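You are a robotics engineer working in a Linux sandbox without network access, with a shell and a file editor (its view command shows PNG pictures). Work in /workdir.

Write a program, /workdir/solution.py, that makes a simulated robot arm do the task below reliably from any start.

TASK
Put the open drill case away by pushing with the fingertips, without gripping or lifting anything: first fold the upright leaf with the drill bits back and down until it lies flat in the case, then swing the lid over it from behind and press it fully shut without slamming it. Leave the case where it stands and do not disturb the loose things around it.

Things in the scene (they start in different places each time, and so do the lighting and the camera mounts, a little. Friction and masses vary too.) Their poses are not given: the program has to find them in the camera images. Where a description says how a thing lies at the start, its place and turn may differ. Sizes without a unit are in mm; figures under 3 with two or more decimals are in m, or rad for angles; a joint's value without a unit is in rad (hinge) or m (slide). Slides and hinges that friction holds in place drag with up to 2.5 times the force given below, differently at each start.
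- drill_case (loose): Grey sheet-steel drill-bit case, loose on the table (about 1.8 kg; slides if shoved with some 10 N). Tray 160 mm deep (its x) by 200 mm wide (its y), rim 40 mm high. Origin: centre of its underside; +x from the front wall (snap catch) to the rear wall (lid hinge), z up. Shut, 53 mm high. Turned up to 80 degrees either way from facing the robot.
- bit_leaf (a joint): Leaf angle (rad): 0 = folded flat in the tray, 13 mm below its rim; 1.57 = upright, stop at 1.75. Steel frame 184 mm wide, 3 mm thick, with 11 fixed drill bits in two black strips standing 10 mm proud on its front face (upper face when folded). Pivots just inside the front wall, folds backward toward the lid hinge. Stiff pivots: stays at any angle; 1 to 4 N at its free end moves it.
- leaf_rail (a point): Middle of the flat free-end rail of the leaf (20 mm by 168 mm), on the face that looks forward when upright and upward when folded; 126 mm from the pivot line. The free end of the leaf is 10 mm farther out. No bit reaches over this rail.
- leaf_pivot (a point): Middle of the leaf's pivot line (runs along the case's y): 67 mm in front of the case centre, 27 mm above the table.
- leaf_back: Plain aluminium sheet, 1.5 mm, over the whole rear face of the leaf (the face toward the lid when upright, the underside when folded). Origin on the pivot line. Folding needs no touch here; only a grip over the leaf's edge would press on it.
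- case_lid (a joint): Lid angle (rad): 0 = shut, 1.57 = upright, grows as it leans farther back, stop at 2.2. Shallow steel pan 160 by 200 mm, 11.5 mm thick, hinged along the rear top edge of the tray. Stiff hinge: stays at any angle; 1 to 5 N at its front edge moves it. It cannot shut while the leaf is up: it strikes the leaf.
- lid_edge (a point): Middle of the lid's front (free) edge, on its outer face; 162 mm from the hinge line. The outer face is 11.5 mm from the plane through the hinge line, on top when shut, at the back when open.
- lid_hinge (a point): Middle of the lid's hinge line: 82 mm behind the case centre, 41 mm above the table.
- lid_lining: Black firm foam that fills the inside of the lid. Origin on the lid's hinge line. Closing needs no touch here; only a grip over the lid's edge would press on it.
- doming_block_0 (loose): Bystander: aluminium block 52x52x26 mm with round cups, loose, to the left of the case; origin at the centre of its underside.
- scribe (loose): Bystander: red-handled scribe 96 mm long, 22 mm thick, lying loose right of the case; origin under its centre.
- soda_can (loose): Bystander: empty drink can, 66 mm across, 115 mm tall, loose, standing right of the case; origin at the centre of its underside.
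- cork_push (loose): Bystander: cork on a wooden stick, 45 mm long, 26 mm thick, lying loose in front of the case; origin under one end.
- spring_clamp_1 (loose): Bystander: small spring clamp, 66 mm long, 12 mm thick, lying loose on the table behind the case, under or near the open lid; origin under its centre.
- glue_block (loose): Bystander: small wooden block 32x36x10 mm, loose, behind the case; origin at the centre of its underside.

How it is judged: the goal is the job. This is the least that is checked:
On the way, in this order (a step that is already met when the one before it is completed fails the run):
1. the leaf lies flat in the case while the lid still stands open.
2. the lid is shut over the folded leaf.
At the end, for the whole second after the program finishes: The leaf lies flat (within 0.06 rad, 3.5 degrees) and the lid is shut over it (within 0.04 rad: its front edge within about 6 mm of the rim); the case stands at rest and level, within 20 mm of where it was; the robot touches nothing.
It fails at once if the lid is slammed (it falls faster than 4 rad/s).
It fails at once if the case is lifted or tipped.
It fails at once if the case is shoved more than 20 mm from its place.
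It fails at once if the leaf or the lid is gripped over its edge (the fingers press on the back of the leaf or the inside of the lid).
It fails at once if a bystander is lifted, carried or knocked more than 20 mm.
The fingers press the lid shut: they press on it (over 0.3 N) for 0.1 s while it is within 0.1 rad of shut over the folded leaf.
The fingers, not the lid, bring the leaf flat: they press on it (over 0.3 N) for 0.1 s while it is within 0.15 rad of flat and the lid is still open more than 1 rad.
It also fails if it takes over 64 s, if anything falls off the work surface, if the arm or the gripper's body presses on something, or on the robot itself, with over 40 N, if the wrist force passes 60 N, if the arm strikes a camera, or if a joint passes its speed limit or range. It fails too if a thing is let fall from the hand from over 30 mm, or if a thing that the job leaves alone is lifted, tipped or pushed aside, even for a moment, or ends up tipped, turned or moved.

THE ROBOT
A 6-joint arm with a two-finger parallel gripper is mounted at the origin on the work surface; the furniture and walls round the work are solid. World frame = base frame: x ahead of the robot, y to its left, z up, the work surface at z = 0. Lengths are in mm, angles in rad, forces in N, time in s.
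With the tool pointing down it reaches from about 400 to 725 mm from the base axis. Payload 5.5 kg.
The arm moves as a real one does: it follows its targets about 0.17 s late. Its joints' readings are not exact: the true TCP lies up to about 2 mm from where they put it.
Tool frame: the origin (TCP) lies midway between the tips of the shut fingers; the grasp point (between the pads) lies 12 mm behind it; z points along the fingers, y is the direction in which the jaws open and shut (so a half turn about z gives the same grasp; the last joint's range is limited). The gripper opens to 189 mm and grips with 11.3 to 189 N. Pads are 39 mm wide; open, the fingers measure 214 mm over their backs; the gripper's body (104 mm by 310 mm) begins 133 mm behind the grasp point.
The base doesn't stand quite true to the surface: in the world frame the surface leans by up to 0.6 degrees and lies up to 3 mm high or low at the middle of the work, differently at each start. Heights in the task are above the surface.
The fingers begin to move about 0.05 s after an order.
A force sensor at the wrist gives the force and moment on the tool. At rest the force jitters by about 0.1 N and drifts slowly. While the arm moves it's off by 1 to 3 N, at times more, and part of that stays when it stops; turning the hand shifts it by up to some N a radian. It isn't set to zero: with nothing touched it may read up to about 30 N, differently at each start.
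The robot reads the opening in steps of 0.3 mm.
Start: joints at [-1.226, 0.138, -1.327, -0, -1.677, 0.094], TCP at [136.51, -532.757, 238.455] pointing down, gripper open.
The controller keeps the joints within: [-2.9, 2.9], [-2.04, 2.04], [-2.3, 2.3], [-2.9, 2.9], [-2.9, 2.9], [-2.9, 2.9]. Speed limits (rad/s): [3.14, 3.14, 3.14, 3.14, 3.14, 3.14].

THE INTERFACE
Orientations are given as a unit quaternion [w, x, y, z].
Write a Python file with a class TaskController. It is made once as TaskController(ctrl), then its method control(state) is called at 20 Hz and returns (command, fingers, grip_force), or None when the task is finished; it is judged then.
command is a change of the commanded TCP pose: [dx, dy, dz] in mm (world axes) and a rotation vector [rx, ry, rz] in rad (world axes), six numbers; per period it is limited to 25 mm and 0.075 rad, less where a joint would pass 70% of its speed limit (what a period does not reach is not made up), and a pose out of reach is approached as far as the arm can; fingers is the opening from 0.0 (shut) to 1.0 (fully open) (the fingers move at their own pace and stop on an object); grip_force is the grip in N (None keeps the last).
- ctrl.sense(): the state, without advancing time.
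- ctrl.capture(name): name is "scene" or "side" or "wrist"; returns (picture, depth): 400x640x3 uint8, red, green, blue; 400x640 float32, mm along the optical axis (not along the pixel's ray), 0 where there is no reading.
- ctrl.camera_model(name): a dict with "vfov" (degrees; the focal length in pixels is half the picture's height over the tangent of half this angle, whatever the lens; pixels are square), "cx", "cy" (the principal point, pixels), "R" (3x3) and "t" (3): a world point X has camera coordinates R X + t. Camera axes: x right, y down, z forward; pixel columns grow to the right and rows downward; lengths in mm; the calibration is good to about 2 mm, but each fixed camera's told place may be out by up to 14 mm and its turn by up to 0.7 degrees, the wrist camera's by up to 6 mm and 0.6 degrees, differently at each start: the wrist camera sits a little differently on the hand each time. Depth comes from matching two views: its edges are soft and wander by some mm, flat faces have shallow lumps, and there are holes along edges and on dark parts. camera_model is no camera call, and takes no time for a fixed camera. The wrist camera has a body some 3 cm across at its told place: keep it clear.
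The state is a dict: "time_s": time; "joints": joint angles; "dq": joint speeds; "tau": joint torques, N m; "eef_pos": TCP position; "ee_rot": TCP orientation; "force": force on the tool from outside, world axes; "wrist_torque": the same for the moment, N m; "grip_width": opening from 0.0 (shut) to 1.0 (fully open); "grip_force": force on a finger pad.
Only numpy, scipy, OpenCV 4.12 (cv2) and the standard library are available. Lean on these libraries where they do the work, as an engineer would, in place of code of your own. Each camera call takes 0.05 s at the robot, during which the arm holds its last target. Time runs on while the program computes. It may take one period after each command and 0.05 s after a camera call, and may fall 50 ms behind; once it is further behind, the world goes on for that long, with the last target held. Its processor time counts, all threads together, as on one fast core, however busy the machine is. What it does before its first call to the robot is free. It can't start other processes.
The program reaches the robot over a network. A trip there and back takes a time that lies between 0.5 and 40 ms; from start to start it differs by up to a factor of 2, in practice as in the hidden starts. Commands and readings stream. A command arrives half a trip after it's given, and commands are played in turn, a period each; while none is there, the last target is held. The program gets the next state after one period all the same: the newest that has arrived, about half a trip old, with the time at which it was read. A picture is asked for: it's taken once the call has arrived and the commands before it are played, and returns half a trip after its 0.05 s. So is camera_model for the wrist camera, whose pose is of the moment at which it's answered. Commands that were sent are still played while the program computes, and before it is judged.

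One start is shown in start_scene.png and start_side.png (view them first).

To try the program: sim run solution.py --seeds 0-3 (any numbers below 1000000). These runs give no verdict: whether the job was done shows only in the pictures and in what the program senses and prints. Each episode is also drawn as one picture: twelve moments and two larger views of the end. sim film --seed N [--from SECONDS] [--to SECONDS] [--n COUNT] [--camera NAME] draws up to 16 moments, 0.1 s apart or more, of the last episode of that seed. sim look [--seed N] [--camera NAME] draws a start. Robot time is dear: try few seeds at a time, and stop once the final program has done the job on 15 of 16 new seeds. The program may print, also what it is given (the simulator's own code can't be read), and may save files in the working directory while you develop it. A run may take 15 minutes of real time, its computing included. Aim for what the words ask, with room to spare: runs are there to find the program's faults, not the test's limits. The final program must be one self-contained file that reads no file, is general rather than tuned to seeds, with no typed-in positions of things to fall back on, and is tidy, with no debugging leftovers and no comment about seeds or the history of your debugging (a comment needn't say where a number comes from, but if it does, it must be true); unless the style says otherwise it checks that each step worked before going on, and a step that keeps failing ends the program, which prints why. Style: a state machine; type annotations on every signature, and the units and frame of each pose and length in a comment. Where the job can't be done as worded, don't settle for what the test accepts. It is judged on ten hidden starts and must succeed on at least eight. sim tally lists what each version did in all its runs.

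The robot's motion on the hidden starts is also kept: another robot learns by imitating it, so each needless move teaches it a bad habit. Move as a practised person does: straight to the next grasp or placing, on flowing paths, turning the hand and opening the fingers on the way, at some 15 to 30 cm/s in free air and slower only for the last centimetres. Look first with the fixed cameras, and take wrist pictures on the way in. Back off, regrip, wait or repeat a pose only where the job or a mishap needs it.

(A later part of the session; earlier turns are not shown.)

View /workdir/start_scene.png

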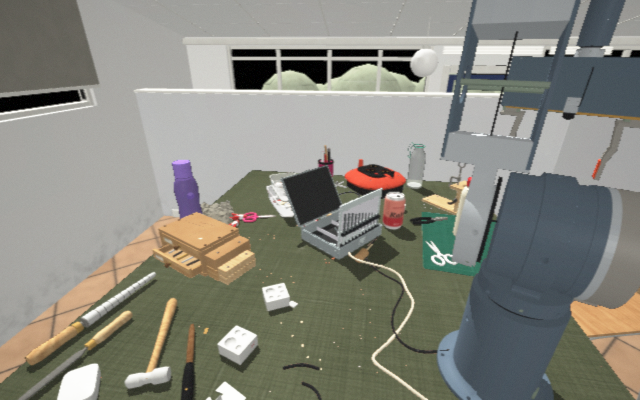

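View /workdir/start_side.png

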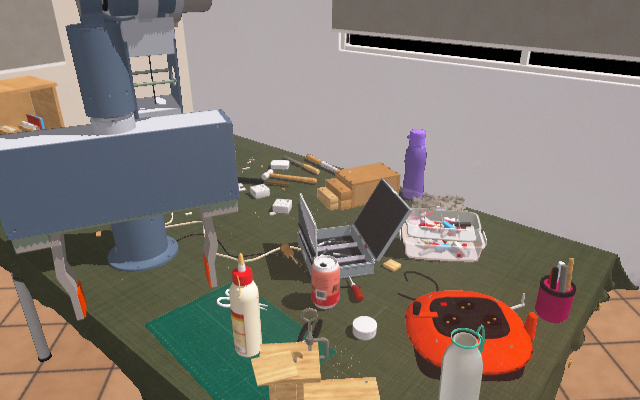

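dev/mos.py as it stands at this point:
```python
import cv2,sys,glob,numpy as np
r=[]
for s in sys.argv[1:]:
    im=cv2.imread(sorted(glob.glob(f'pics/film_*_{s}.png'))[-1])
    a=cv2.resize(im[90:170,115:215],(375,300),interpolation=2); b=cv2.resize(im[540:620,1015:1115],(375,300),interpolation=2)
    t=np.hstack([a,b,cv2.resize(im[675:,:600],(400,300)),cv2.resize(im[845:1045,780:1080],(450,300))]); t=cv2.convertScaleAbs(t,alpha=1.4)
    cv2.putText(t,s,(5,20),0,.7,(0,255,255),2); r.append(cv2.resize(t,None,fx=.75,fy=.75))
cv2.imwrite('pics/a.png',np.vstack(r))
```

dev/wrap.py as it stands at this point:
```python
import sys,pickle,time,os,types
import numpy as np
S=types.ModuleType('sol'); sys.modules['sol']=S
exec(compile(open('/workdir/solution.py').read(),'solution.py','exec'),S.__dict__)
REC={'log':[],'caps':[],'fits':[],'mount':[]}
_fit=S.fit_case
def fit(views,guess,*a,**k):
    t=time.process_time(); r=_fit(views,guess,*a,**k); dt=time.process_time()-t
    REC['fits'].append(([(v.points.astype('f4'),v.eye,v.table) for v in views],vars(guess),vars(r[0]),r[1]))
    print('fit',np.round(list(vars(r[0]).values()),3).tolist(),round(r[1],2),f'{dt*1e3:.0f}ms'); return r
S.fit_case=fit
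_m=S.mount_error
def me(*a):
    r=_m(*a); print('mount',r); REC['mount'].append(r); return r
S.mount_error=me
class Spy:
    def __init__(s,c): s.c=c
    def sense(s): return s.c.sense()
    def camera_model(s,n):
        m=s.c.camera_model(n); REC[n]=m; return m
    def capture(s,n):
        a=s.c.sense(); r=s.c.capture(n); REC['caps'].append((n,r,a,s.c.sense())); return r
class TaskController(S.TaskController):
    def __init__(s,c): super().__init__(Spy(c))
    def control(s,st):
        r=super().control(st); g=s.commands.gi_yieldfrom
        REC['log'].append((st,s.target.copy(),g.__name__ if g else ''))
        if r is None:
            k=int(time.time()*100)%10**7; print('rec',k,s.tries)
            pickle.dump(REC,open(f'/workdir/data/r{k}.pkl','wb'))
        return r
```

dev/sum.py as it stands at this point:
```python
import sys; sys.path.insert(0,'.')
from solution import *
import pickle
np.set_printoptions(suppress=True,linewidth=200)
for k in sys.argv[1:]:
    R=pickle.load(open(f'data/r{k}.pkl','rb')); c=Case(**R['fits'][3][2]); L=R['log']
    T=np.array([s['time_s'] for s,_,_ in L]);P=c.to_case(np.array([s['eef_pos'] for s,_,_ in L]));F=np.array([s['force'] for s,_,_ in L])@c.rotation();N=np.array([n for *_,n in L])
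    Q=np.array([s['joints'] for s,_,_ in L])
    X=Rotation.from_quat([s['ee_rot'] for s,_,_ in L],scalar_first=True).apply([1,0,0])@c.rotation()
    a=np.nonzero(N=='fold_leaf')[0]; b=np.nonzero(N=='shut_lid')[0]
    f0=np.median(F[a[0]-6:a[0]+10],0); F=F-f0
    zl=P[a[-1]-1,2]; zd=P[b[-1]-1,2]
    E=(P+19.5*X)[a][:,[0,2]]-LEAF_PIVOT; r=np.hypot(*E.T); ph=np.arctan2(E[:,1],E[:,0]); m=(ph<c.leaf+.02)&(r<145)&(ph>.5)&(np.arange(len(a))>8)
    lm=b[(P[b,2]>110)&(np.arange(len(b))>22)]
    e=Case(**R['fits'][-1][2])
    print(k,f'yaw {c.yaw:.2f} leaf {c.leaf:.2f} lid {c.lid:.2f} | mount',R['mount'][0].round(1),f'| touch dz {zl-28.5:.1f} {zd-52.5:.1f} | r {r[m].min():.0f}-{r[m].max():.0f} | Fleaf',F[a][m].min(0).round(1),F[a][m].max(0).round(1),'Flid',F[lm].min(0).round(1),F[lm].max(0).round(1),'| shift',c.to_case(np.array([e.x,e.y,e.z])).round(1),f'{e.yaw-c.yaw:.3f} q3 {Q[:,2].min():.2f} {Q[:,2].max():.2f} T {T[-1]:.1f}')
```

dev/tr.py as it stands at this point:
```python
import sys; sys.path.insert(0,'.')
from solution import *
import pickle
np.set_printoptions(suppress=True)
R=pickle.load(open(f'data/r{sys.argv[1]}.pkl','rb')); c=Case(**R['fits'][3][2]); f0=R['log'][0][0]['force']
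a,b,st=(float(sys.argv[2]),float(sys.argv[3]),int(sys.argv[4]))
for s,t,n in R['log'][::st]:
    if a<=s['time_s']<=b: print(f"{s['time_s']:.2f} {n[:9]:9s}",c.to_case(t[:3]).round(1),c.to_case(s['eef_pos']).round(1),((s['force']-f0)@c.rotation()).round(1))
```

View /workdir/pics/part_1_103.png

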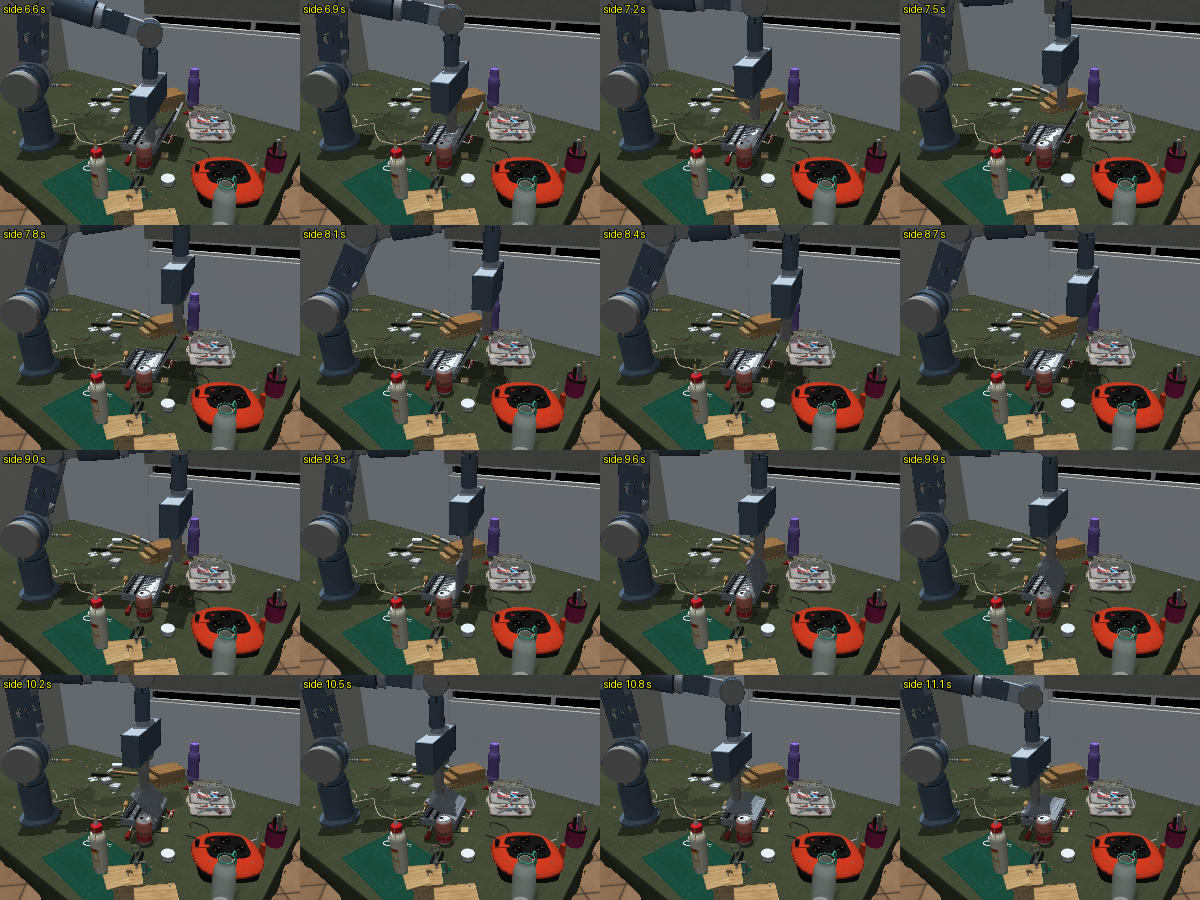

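```bash
cd /workdir; sim run solution.py --seeds 108-115 | grep -v -E "printed|drawn"; python3 dev/mos.py 108 109 110 111 112 113 114 115; sim tally | tail -2
```

View /workdir/pics/a.png

```text
seed 108: ran (14.58 s, 0.08 s of it while the program computed)
  peaks (forces smoothed over 0.04 s; joint_speed as a share of its limit): {'wrist_N': 21.05, 'joint_speed': 0.28}
    The case is shut over the folded leaf.
seed 109: ran (13.78 s, 0.07 s of it while the program computed)
  peaks (forces smoothed over 0.04 s; joint_speed as a share of its limit): {'wrist_N': 16.7, 'joint_speed': 0.3}
    The case is shut over the folded leaf.
seed 110: ran (14.02 s, 0.07 s of it while the program computed)
  peaks (forces smoothed over 0.04 s; joint_speed as a share of its limit): {'wrist_N': 20.06, 'joint_speed': 0.32}
    The case is shut over the folded leaf.
seed 111: ran (14.37 s, 0.07 s of it while the program computed)
  peaks (forces smoothed over 0.04 s; joint_speed as a share of its limit): {'wrist_N': 21.25, 'joint_speed': 0.22}
    The case is shut over the folded leaf.
seed 112: ran (14.52 s, 0.07 s of it while the program computed)
  peaks (forces smoothed over 0.04 s; joint_speed as a share of its limit): {'wrist_N': 17.79, 'joint_speed': 0.28}
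    The case is shut over the folded leaf.
seed 113: ran (13.98 s, 0.08 s of it while the program computed)
  peaks (forces smoothed over 0.04 s; joint_speed as a share of its limit): {'wrist_N': 16.36, 'joint_speed': 0.21}
    The case is shut over the folded leaf.
seed 114: ran (13.96 s, 0.08 s of it while the program computed)
  peaks (forces smoothed over 0.04 s; joint_speed as a share of its limit): {'wrist_N': 18.76, 'joint_speed': 0.31}
    The case is shut over the folded leaf.
seed 115: ran (13.57 s, 0.07 s of it while the program computed)
  peaks (forces smoothed over 0.04 s; joint_speed as a share of its limit): {'wrist_N': 18.34, 'joint_speed': 0.26}
    The case is shut over the folded leaf.
8 run
version 6, dev/fault.py: 1 runs, on seeds 2; peak wrist force 18 N, highest fall 0 mm, largest shift of a thing to be left alone 0 mm
version 7, solution.py as it stands: 16 runs, on seeds 100-115; peak wrist force 22 N, highest fall 0 mm, largest shift of a thing to be left alone 6 mm
```

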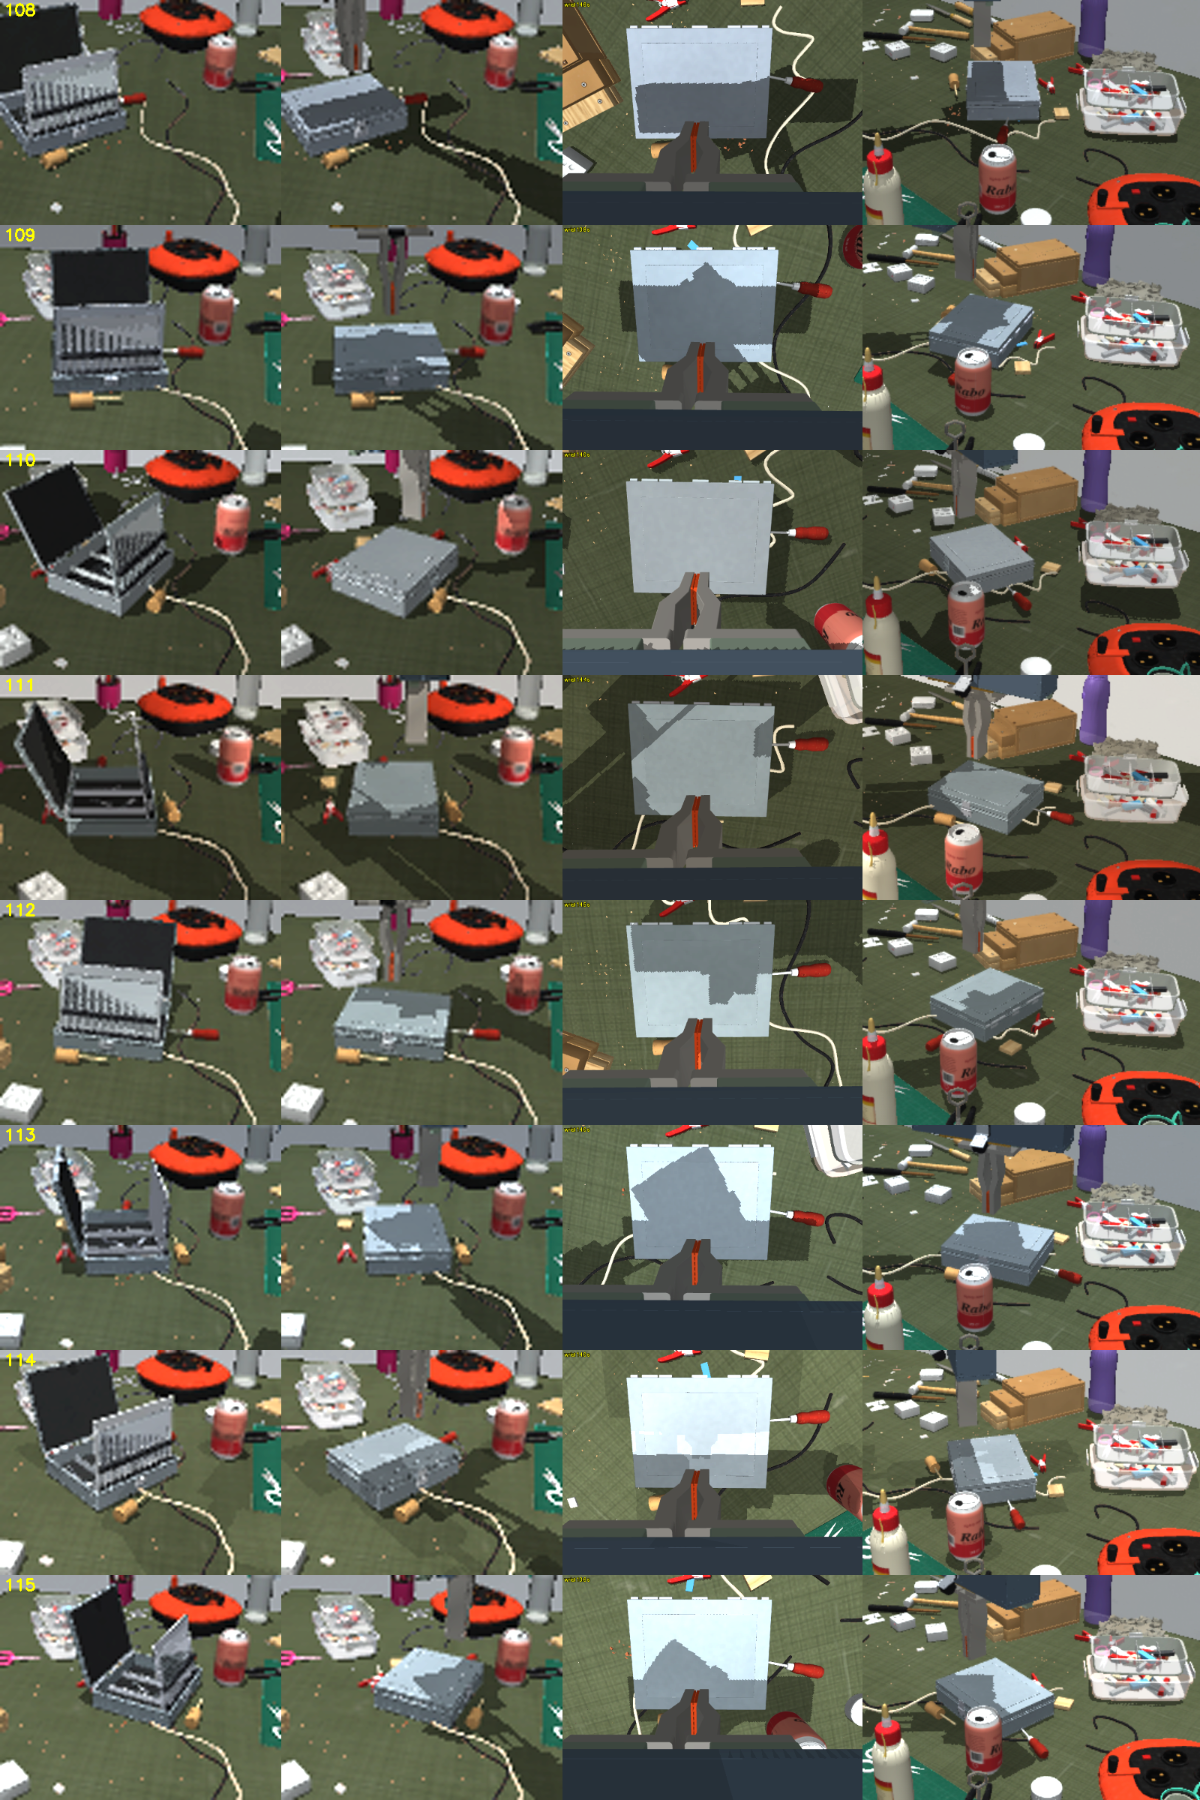

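```bash
cd /workdir; for s in 108 109 110 111 112 113 114 115; do sim film --seed $s --from 0 --to 13.4 --n 2 --camera scene; done; python3 -c "
import cv2,glob
f=sorted(glob.glob('pics/part_*_108.png'));print(f,cv2.imread(f[-1]).shape)"
```

```text
picture: /workdir/pics/part_2_108.png
picture: /workdir/pics/part_3_109.png
picture: /workdir/pics/part_4_110.png
picture: /workdir/pics/part_5_111.png
picture: /workdir/pics/part_6_112.png
picture: /workdir/pics/part_7_113.png
picture: /workdir/pics/part_8_114.png
picture: /workdir/pics/part_9_115.png
['pics/part_2_108.png'] (450, 1200, 3)
```

```bash
cd /workdir; cat > dev/df.py <<'E'
import cv2,glob,numpy as np
r=[]
for s in range(108,116):
    im=cv2.imread(glob.glob(f'pics/part_*_{s}.png')[0]); a,b=im[160:360,190:440],im[160:360,790:1040]
    ga,gb=[cv2.cvtColor(x,cv2.COLOR_BGR2GRAY) for x in (a,b)]
    t=cv2.resize(cv2.convertScaleAbs(np.dstack([gb,gb,ga]),alpha=1.6),None,fx=2.6,fy=2.6,interpolation=2); cv2.putText(t,str(s),(5,20),0,.7,(0,255,255),2); r.append(t)
r.append(r[0]*0)
cv2.imwrite('pics/a.png',np.vstack([np.hstack(r[i:i+3]) for i in (0,3,6)]))
E
python3 dev/df.py
```

View /workdir/pics/a.png

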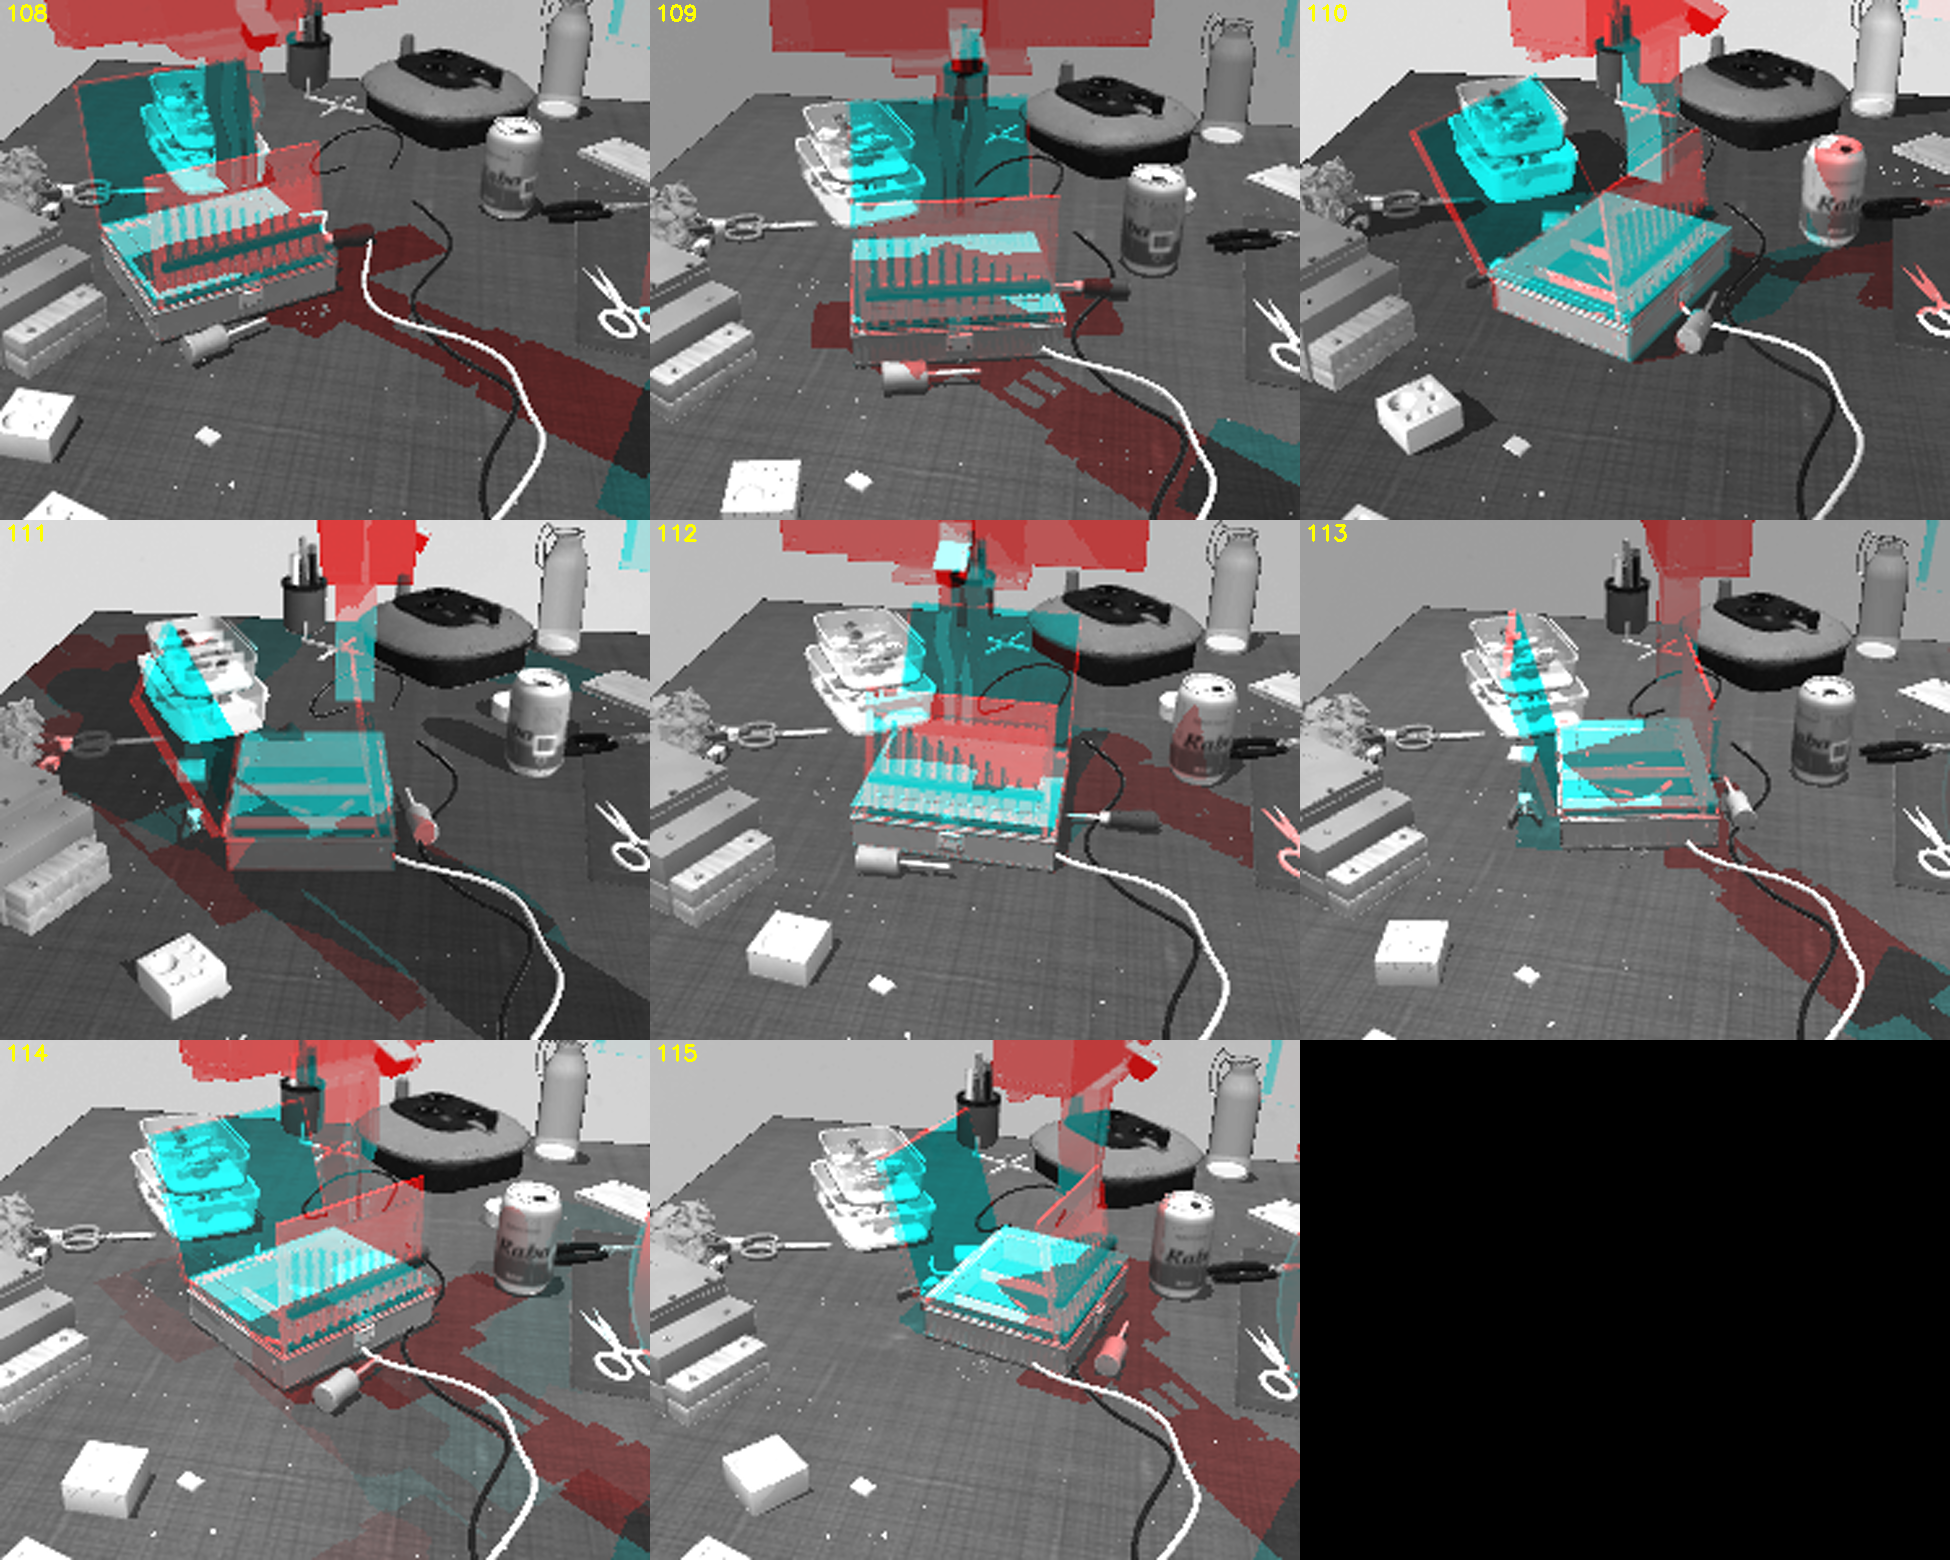

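```bash
cd /workdir; sim run dev/wrap.py --seeds 110 | tee out.txt; k=$(awk '/rec/{print $2}' out.txt); python3 dev/sum.py $k; python3 dev/tr.py $k 3.6 5.2 2; python3 dev/tr.py $k 7.9 11 1
```

```text
seed 110: ran (14.02 s, 0.07 s of it while the program computed)
  peaks (forces smoothed over 0.04 s; joint_speed as a share of its limit): {'wrist_N': 20.06, 'joint_speed': 0.32}
  printed:
    fit [503.32, -31.405, 0.0, 0.32, 1.45, 2.083] 0.95 16ms
    fit [503.101, -32.316, 0.0, 0.323, 1.447, 2.085] 0.95 20ms
    mount [-2.98916748 -0.32413306 -1.59064273]
    fit [500.41, -30.154, 0.671, 0.331, 1.44, 2.084] 0.97 6ms
    fit [500.286, -30.205, 0.671, 0.331, 1.437, 2.083] 0.97 4ms
    fit [499.904, -29.751, 0.741, 0.33, -0.007, 2.093] 0.98 6ms
    fit [499.499, -29.948, 1.762, 0.33, -0.007, 0.009] 0.99 8ms
    The case is shut over the folded leaf.
    rec 1467402 {<Phase.FOLD_LEAF: 3>: 1, <Phase.SHUT_LID: 5>: 1}
seed 110 drawn, picture: /workdir/pics/film_38_110.png
1 run
1467402 yaw 0.33 leaf 1.44 lid 2.08 | mount [-3.  -0.3 -1.6] | touch dz 0.8 -0.3 | r 123-127 | Fleaf [-4.8 -1.4 -2. ] [-0.6  2.   1.1] Flid [-3.2 -1.9 -3. ] [6.8 3.2 8.6] | shift [-0.7  0.5  1.1] -0.001 q3 -1.96 -0.90 T 12.6
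3.61 fold_leaf [-68.4 -30.  148.4] [-82.3 -28.8 148.5] [0.4 2.7 0.2]
3.71 fold_leaf [-63.4 -30.  147.7] [-78.4 -27.6 145.6] [-0.   3.4 -1.3]
3.81 fold_leaf [-56.8 -30.  146.4] [-71.9 -27.8 146.1] [0.9 2.4 0.4]
3.91 fold_leaf [-46.9 -30.  143.8] [-66.1 -27.5 146.2] [-2.8  3.8 -1.4]
4.01 fold_leaf [-35.  -30.  139.4] [-59.2 -28.3 145.8] [-2.9  4.6 -0.3]
4.11 fold_leaf [-23.6 -30.  133.9] [-49.9 -28.8 144.1] [-2.5  4.8 -0.5]
4.21 fold_leaf [-12.8 -30.  127.2] [-39.1 -29.  140.4] [-2.1  4.3  0.3]
4.31 fold_leaf [ -2.6 -30.  119.7] [-27.8 -29.  135.5] [-1.6  3.9  1.4]
4.41 fold_leaf [  6.9 -30.  111.2] [-16.8 -29.1 129.3] [-1.4  3.3  0.8]
4.51 fold_leaf [ 15.5 -30.  101.9] [ -6.5 -29.1 122.1] [-1.8  3.4  0. ]
4.61 fold_leaf [ 23.  -30.   91.7] [  3.1 -29.2 113.9] [-1.4  2.6  1.6]
4.71 fold_leaf [ 29.5 -30.   80.7] [ 12.  -29.2 104.9] [-1.1  3.   0.1]
4.81 fold_leaf [ 34.8 -30.   69.2] [ 20.  -29.2  95.1] [-0.5  2.6 -0.1]
4.91 fold_leaf [ 38.9 -30.   57.2] [ 26.9 -29.2  84.4] [-0.6  3.3  1.3]
5.01 fold_leaf [ 41.4 -30.   46.2] [ 32.7 -29.1  73.2] [-1.1  1.8  1.3]
5.11 fold_leaf [ 42.5 -30.   39.3] [ 37.2 -29.1  61.4] [ 0.4  2.5 -0. ]
7.93 shut_lid  [202.8   0.3 161.5] [205.6  -0.  190.1] [3.7 3.2 2.5]
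7.98 shut_lid  [198.5   0.3 160.1] [208.1  -0.4 184.4] [2.9 2.6 1.2]
8.03 shut_lid  [194.1   0.3 160.1] [208.3  -0.3 177.3] [2.3 2.  1.2]
8.08 shut_lid  [191.4   0.3 160.7] [206.6  -0.  169.9] [ 2.4  2.3 -2.5]
8.13 shut_lid  [189.2   0.4 161.7] [204.1   0.5 165. ] [ 1.9  2.7 -2.4]
8.18 shut_lid  [187.    0.4 163. ] [201.2   1.2 162.4] [ 1.1  2.9 -1.5]
8.23 shut_lid  [184.9   0.4 164.3] [198.2   1.7 161.2] [ 0.6  3.1 -1.3]
8.28 shut_lid  [182.5   0.4 165.7] [195.4   2.2 161.1] [ 0.6  3.8 -0.6]
8.33 shut_lid  [179.6   0.4 167.3] [192.7   2.3 161.6] [ 1.1  3.1 -0.8]
8.38 shut_lid  [176.3   0.4 169.1] [190.6   2.1 162.7] [ 7.1  1.7 -1.5]
8.43 shut_lid  [172.2   0.4 171.1] [188.7   1.6 164.1] [ 7.8  2.  -1.2]
8.48 shut_lid  [167.4   0.4 173.4] [186.1   1.4 165.6] [ 6.8  2.6 -0.9]
8.53 shut_lid  [161.7   0.4 175.8] [183.3   1.3 167. ] [ 7.6  2.1 -1.3]
8.58 shut_lid  [155.6   0.4 178.1] [180.1   1.2 168.7] [ 8.   1.6 -1.8]
8.63 shut_lid  [149.5   0.4 180.1] [176.4   1.2 170.5] [ 8.2  1.9 -1.2]
8.68 shut_lid  [143.2   0.4 181.9] [172.    1.1 172.6] [ 8.1  1.5 -1.2]
8.73 shut_lid  [137.    0.4 183.5] [166.9   1.2 174.9] [ 7.3  1.4 -1.3]
8.78 shut_lid  [130.6   0.4 184.8] [161.3   1.1 177.1] [ 7.7  1.9 -1.6]
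8.83 shut_lid  [124.2   0.4 185.8] [155.4   1.1 179.3] [ 7.   2.6 -1.2]
8.88 shut_lid  [117.8   0.4 186.6] [149.4   1.2 181.2] [ 7.3  1.  -1.2]
8.93 shut_lid  [111.3   0.4 187.1] [143.3   1.1 183. ] [ 7.1  1.5 -1.5]
8.98 shut_lid  [104.9   0.4 187.4] [137.    1.1 184.5] [ 6.7  1.8 -1.2]
9.03 shut_lid  [ 98.4   0.4 187.5] [130.8   1.1 185.8] [ 6.7  1.9 -0.9]
9.08 shut_lid  [ 91.9   0.5 187.2] [124.5   1.1 186.8] [7.1 3.4 2.8]
9.13 shut_lid  [ 85.5   0.5 186.6] [118.2   1.1 187.8] [7.8 5.8 6.4]
9.18 shut_lid  [ 79.    0.5 185.8] [111.9   1.2 188.5] [7.9 6.1 5.6]
9.23 shut_lid  [ 72.7   0.5 184.7] [105.4   1.2 188.7] [7.4 5.1 5.7]
9.28 shut_lid  [ 66.3   0.5 183.3] [ 99.    1.2 188.7] [7.3 5.  6. ]
9.33 shut_lid  [ 60.1   0.5 181.6] [ 92.6   1.1 188.5] [6.4 4.  6.5]
9.38 shut_lid  [ 53.9   0.5 179.6] [ 86.1   1.1 187.8] [6.7 4.1 7. ]
9.43 shut_lid  [ 47.8   0.5 177.4] [ 79.7   1.1 187. ] [7.  5.1 7.4]
9.48 shut_lid  [ 41.9   0.5 174.9] [ 73.3   1.1 185.8] [6.3 5.1 7.2]
9.53 shut_lid  [ 36.    0.5 172.1] [ 67.    1.1 184.3] [6.2 5.7 7.4]
9.58 shut_lid  [ 30.3   0.5 169.1] [ 60.7   1.  182.6] [5.2 5.3 7.9]
9.63 shut_lid  [ 24.7   0.5 165.8] [ 54.5   1.1 180.5] [5.  5.4 8.4]
9.68 shut_lid  [ 19.2   0.5 162.3] [ 48.4   1.1 178.3] [4.4 5.5 8.8]
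9.73 shut_lid  [ 13.9   0.5 158.6] [ 42.4   1.  175.7] [3.6 5.  8.8]
9.78 shut_lid  [  8.8   0.5 154.6] [ 36.5   1.1 172.8] [3.3 4.8 7.7]
9.83 shut_lid  [  3.9   0.5 150.4] [ 30.7   1.  169.7] [3.3 5.5 8.1]
9.88 shut_lid  [ -0.8   0.6 146. ] [ 25.2   1.  166.4] [3.  4.8 8.8]
9.93 shut_lid  [ -5.4   0.6 141.4] [ 19.7   1.  162.8] [3.2 4.9 9.2]
9.98 shut_lid  [ -9.7   0.6 136.6] [ 14.4   1.  159. ] [2.3 4.2 8.2]
10.03 shut_lid  [-13.8   0.6 131.6] [  9.3   1.  154.9] [0.9 4.7 8.6]
10.08 shut_lid  [-17.7   0.6 126.4] [  4.4   1.  150.7] [2.1 4.9 9.1]
10.13 shut_lid  [-21.4   0.6 121. ] [ -0.4   1.  146.1] [1.2 4.7 8.6]
10.18 shut_lid  [-24.8   0.6 115.5] [ -5.    1.1 141.4] [0.2 4.1 8.4]
10.23 shut_lid  [-28.    0.6 109.9] [ -9.3   1.1 136.6] [0.2 4.8 8.3]
10.28 shut_lid  [-30.9   0.6 104.1] [-13.4   1.1 131.5] [-0.1  5.1  8.9]
10.33 shut_lid  [-33.5   0.6  98.2] [-17.3   1.1 126.3] [-0.6  4.8  8.4]
10.38 shut_lid  [-35.9   0.6  92.2] [-21.    1.1 120.8] [-1.8  4.6  7.6]
10.43 shut_lid  [-38.1   0.6  86. ] [-24.4   1.1 115.3] [-1.3  5.1  7.8]
10.48 shut_lid  [-39.9   0.6  79.9] [-27.6   1.1 109.5] [-2.6  4.8  7.4]
10.53 shut_lid  [-41.3   0.6  74.6] [-30.5   1.1 103.7] [-2.8  4.7  7.4]
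10.58 shut_lid  [-42.2   0.6  70.3] [-33.1   1.1  97.7] [-2.6  4.8  7.4]
10.63 shut_lid  [-42.8   0.6  66.8] [-35.6   1.2  91.7] [-2.8  5.4  7. ]
10.68 shut_lid  [-43.3   0.6  64.1] [-37.6   1.2  85.8] [-2.8  5.4  6.1]
10.73 shut_lid  [-43.7   0.6  61.8] [-39.3   1.2  80.4] [-2.6  5.1  4.8]
10.78 shut_lid  [-43.9   0.6  60.1] [-40.6   1.3  75.6] [-2.3  5.3  5.1]
10.83 shut_lid  [-44.1   0.6  58.6] [-41.6   1.3  71.6] [-2.2  6.2  4.8]
10.88 shut_lid  [-44.2   0.6  57.5] [-42.3   1.3  68.3] [-2.2  7.1  4.6]
10.93 shut_lid  [-44.3   0.6  56.6] [-42.7   1.1  65.7] [-2.   6.8  5.3]
10.98 shut_lid  [-44.4   0.6  55.9] [-42.9   0.9  63.6] [-1.3  7.4  5. ]
```

```bash
cd /workdir; for t in 8.2 8.6 8.8 9.0 9.2 9.6; do sim film --seed 110 --from $t --to $t --n 1 --camera side; done | awk '{print $2}' > f.txt; cat > dev/df2.py <<'E'
import cv2,numpy as np,sys
f=open('f.txt').read().split(); ims=[cv2.imread(x) for x in f]; print(ims[0].shape)
h,w=ims[0].shape[:2]; r=[]
for im in ims:
    a,b=[x[int(.42*h):int(.74*h),int(.38*w):int(.68*w)] for x in (ims[0],im)]
    ga,gb=[cv2.cvtColor(x,cv2.COLOR_BGR2GRAY) for x in (a,b)]
    r.append(cv2.resize(cv2.convertScaleAbs(np.dstack([gb,gb,ga]) if im is not ims[0] else a,alpha=1.8),(640,512),interpolation=2))
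cv2.imwrite('pics/a.png',np.vstack([np.hstack(r[i:i+3]) for i in (0,3)]))
E
python3 dev/df2.py
```

View /workdir/pics/a.png

```text
(450, 1200, 3)
```

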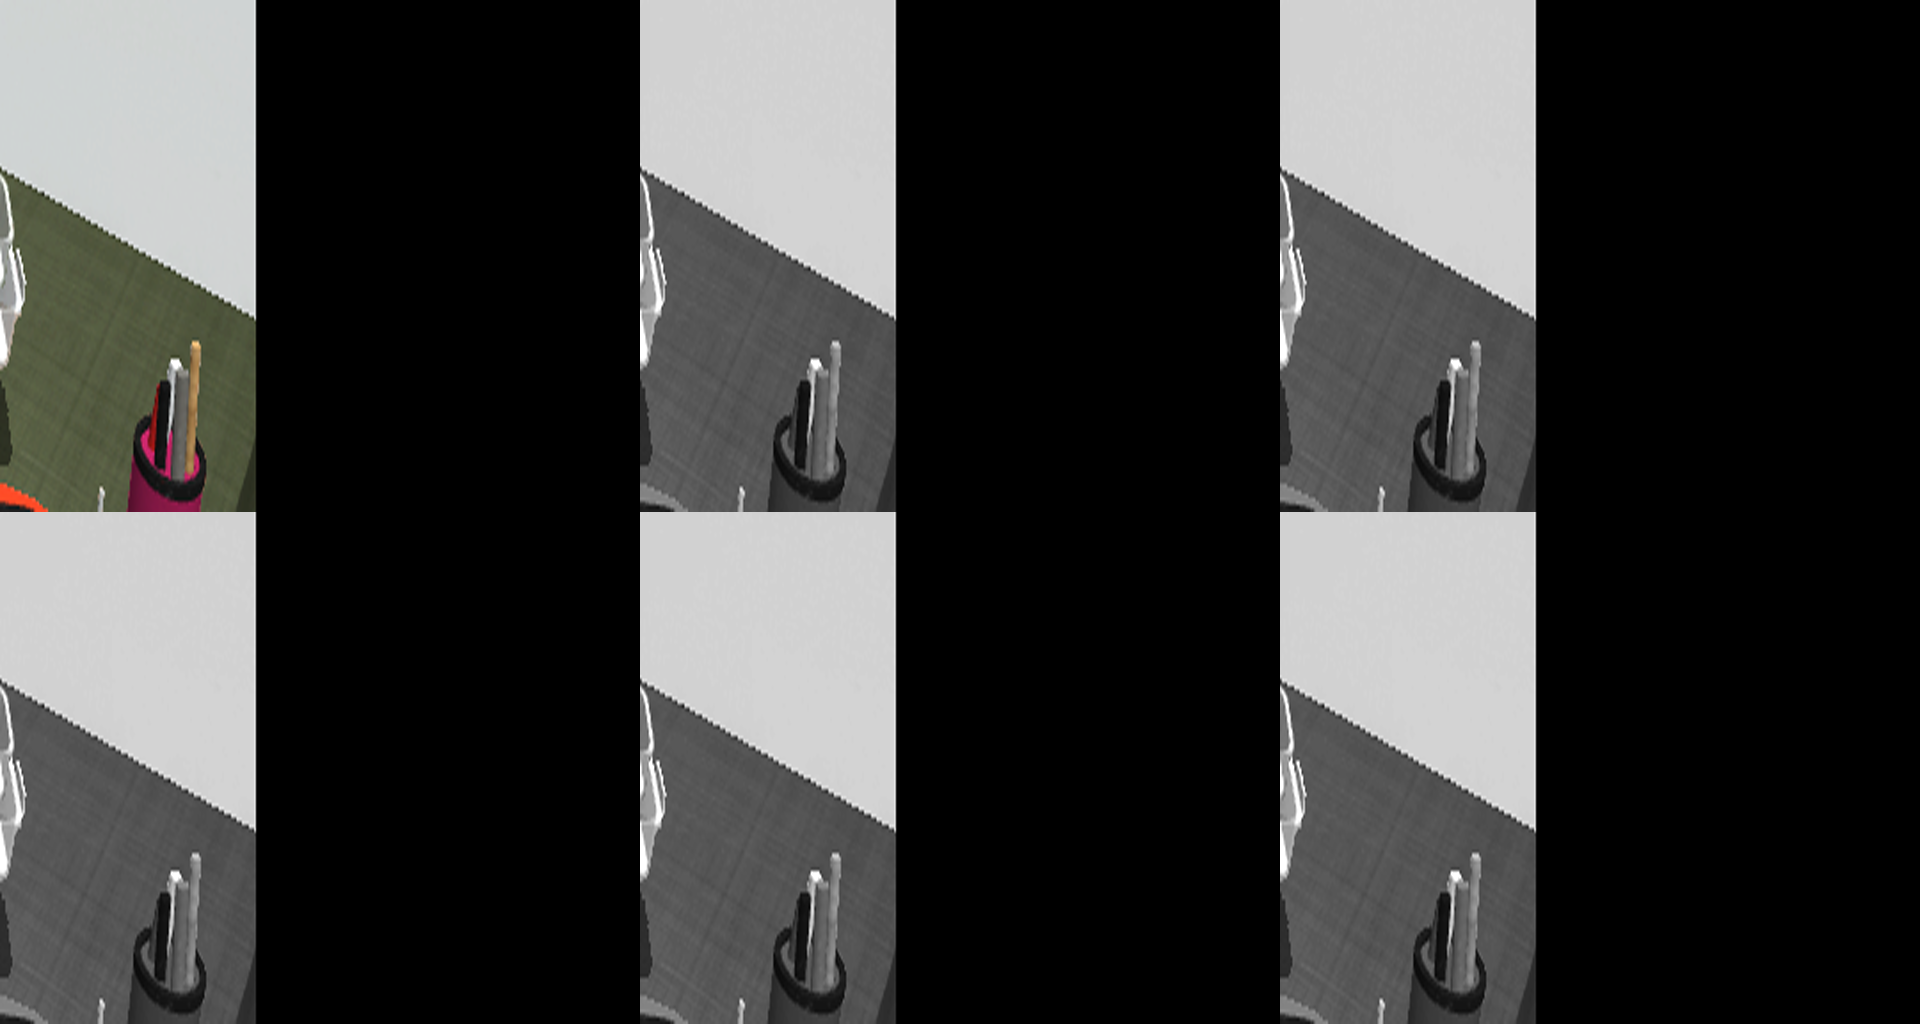

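```bash
cd /workdir; sed -i 's/x\[int(.42\*h):int(.74\*h),int(.38\*w):int(.68\*w)\]/x[180:324,220:400]/' dev/df2.py; python3 dev/df2.py
```

View /workdir/pics/a.png

```text
(450, 1200, 3)
```

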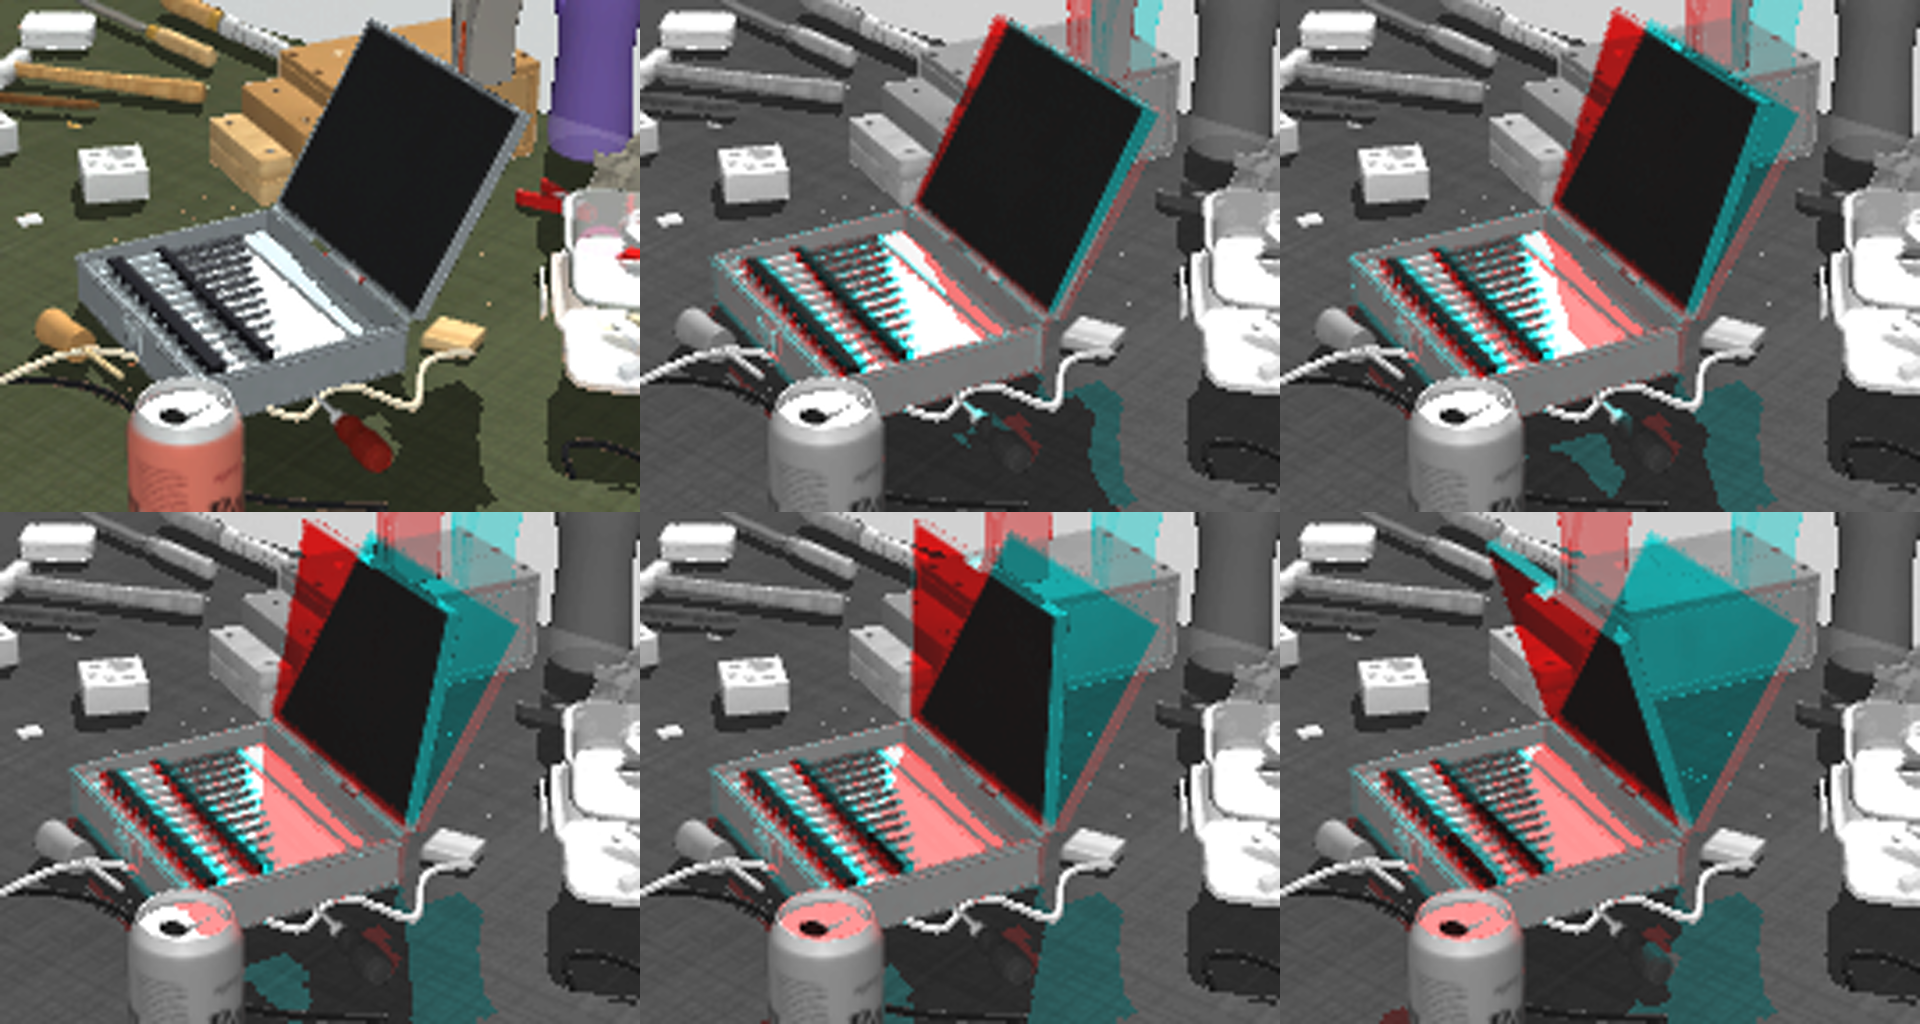

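```bash
cd /workdir; rm -rf out.txt f.txt __pycache__ dev/__pycache__; grep -nE "open\(|pickle|seed" solution.py; sim tally | tail -3
```

```text
version 5, dev/wrap.py: 9 runs, on seeds 3-4,6,10-14,110; peak wrist force 22 N, highest fall 0 mm, largest shift of a thing to be left alone 6 mm
version 6, dev/fault.py: 1 runs, on seeds 2; peak wrist force 18 N, highest fall 0 mm, largest shift of a thing to be left alone 0 mm
version 7, solution.py as it stands: 16 runs, on seeds 100-115; peak wrist force 22 N, highest fall 0 mm, largest shift of a thing to be left alone 6 mm
```

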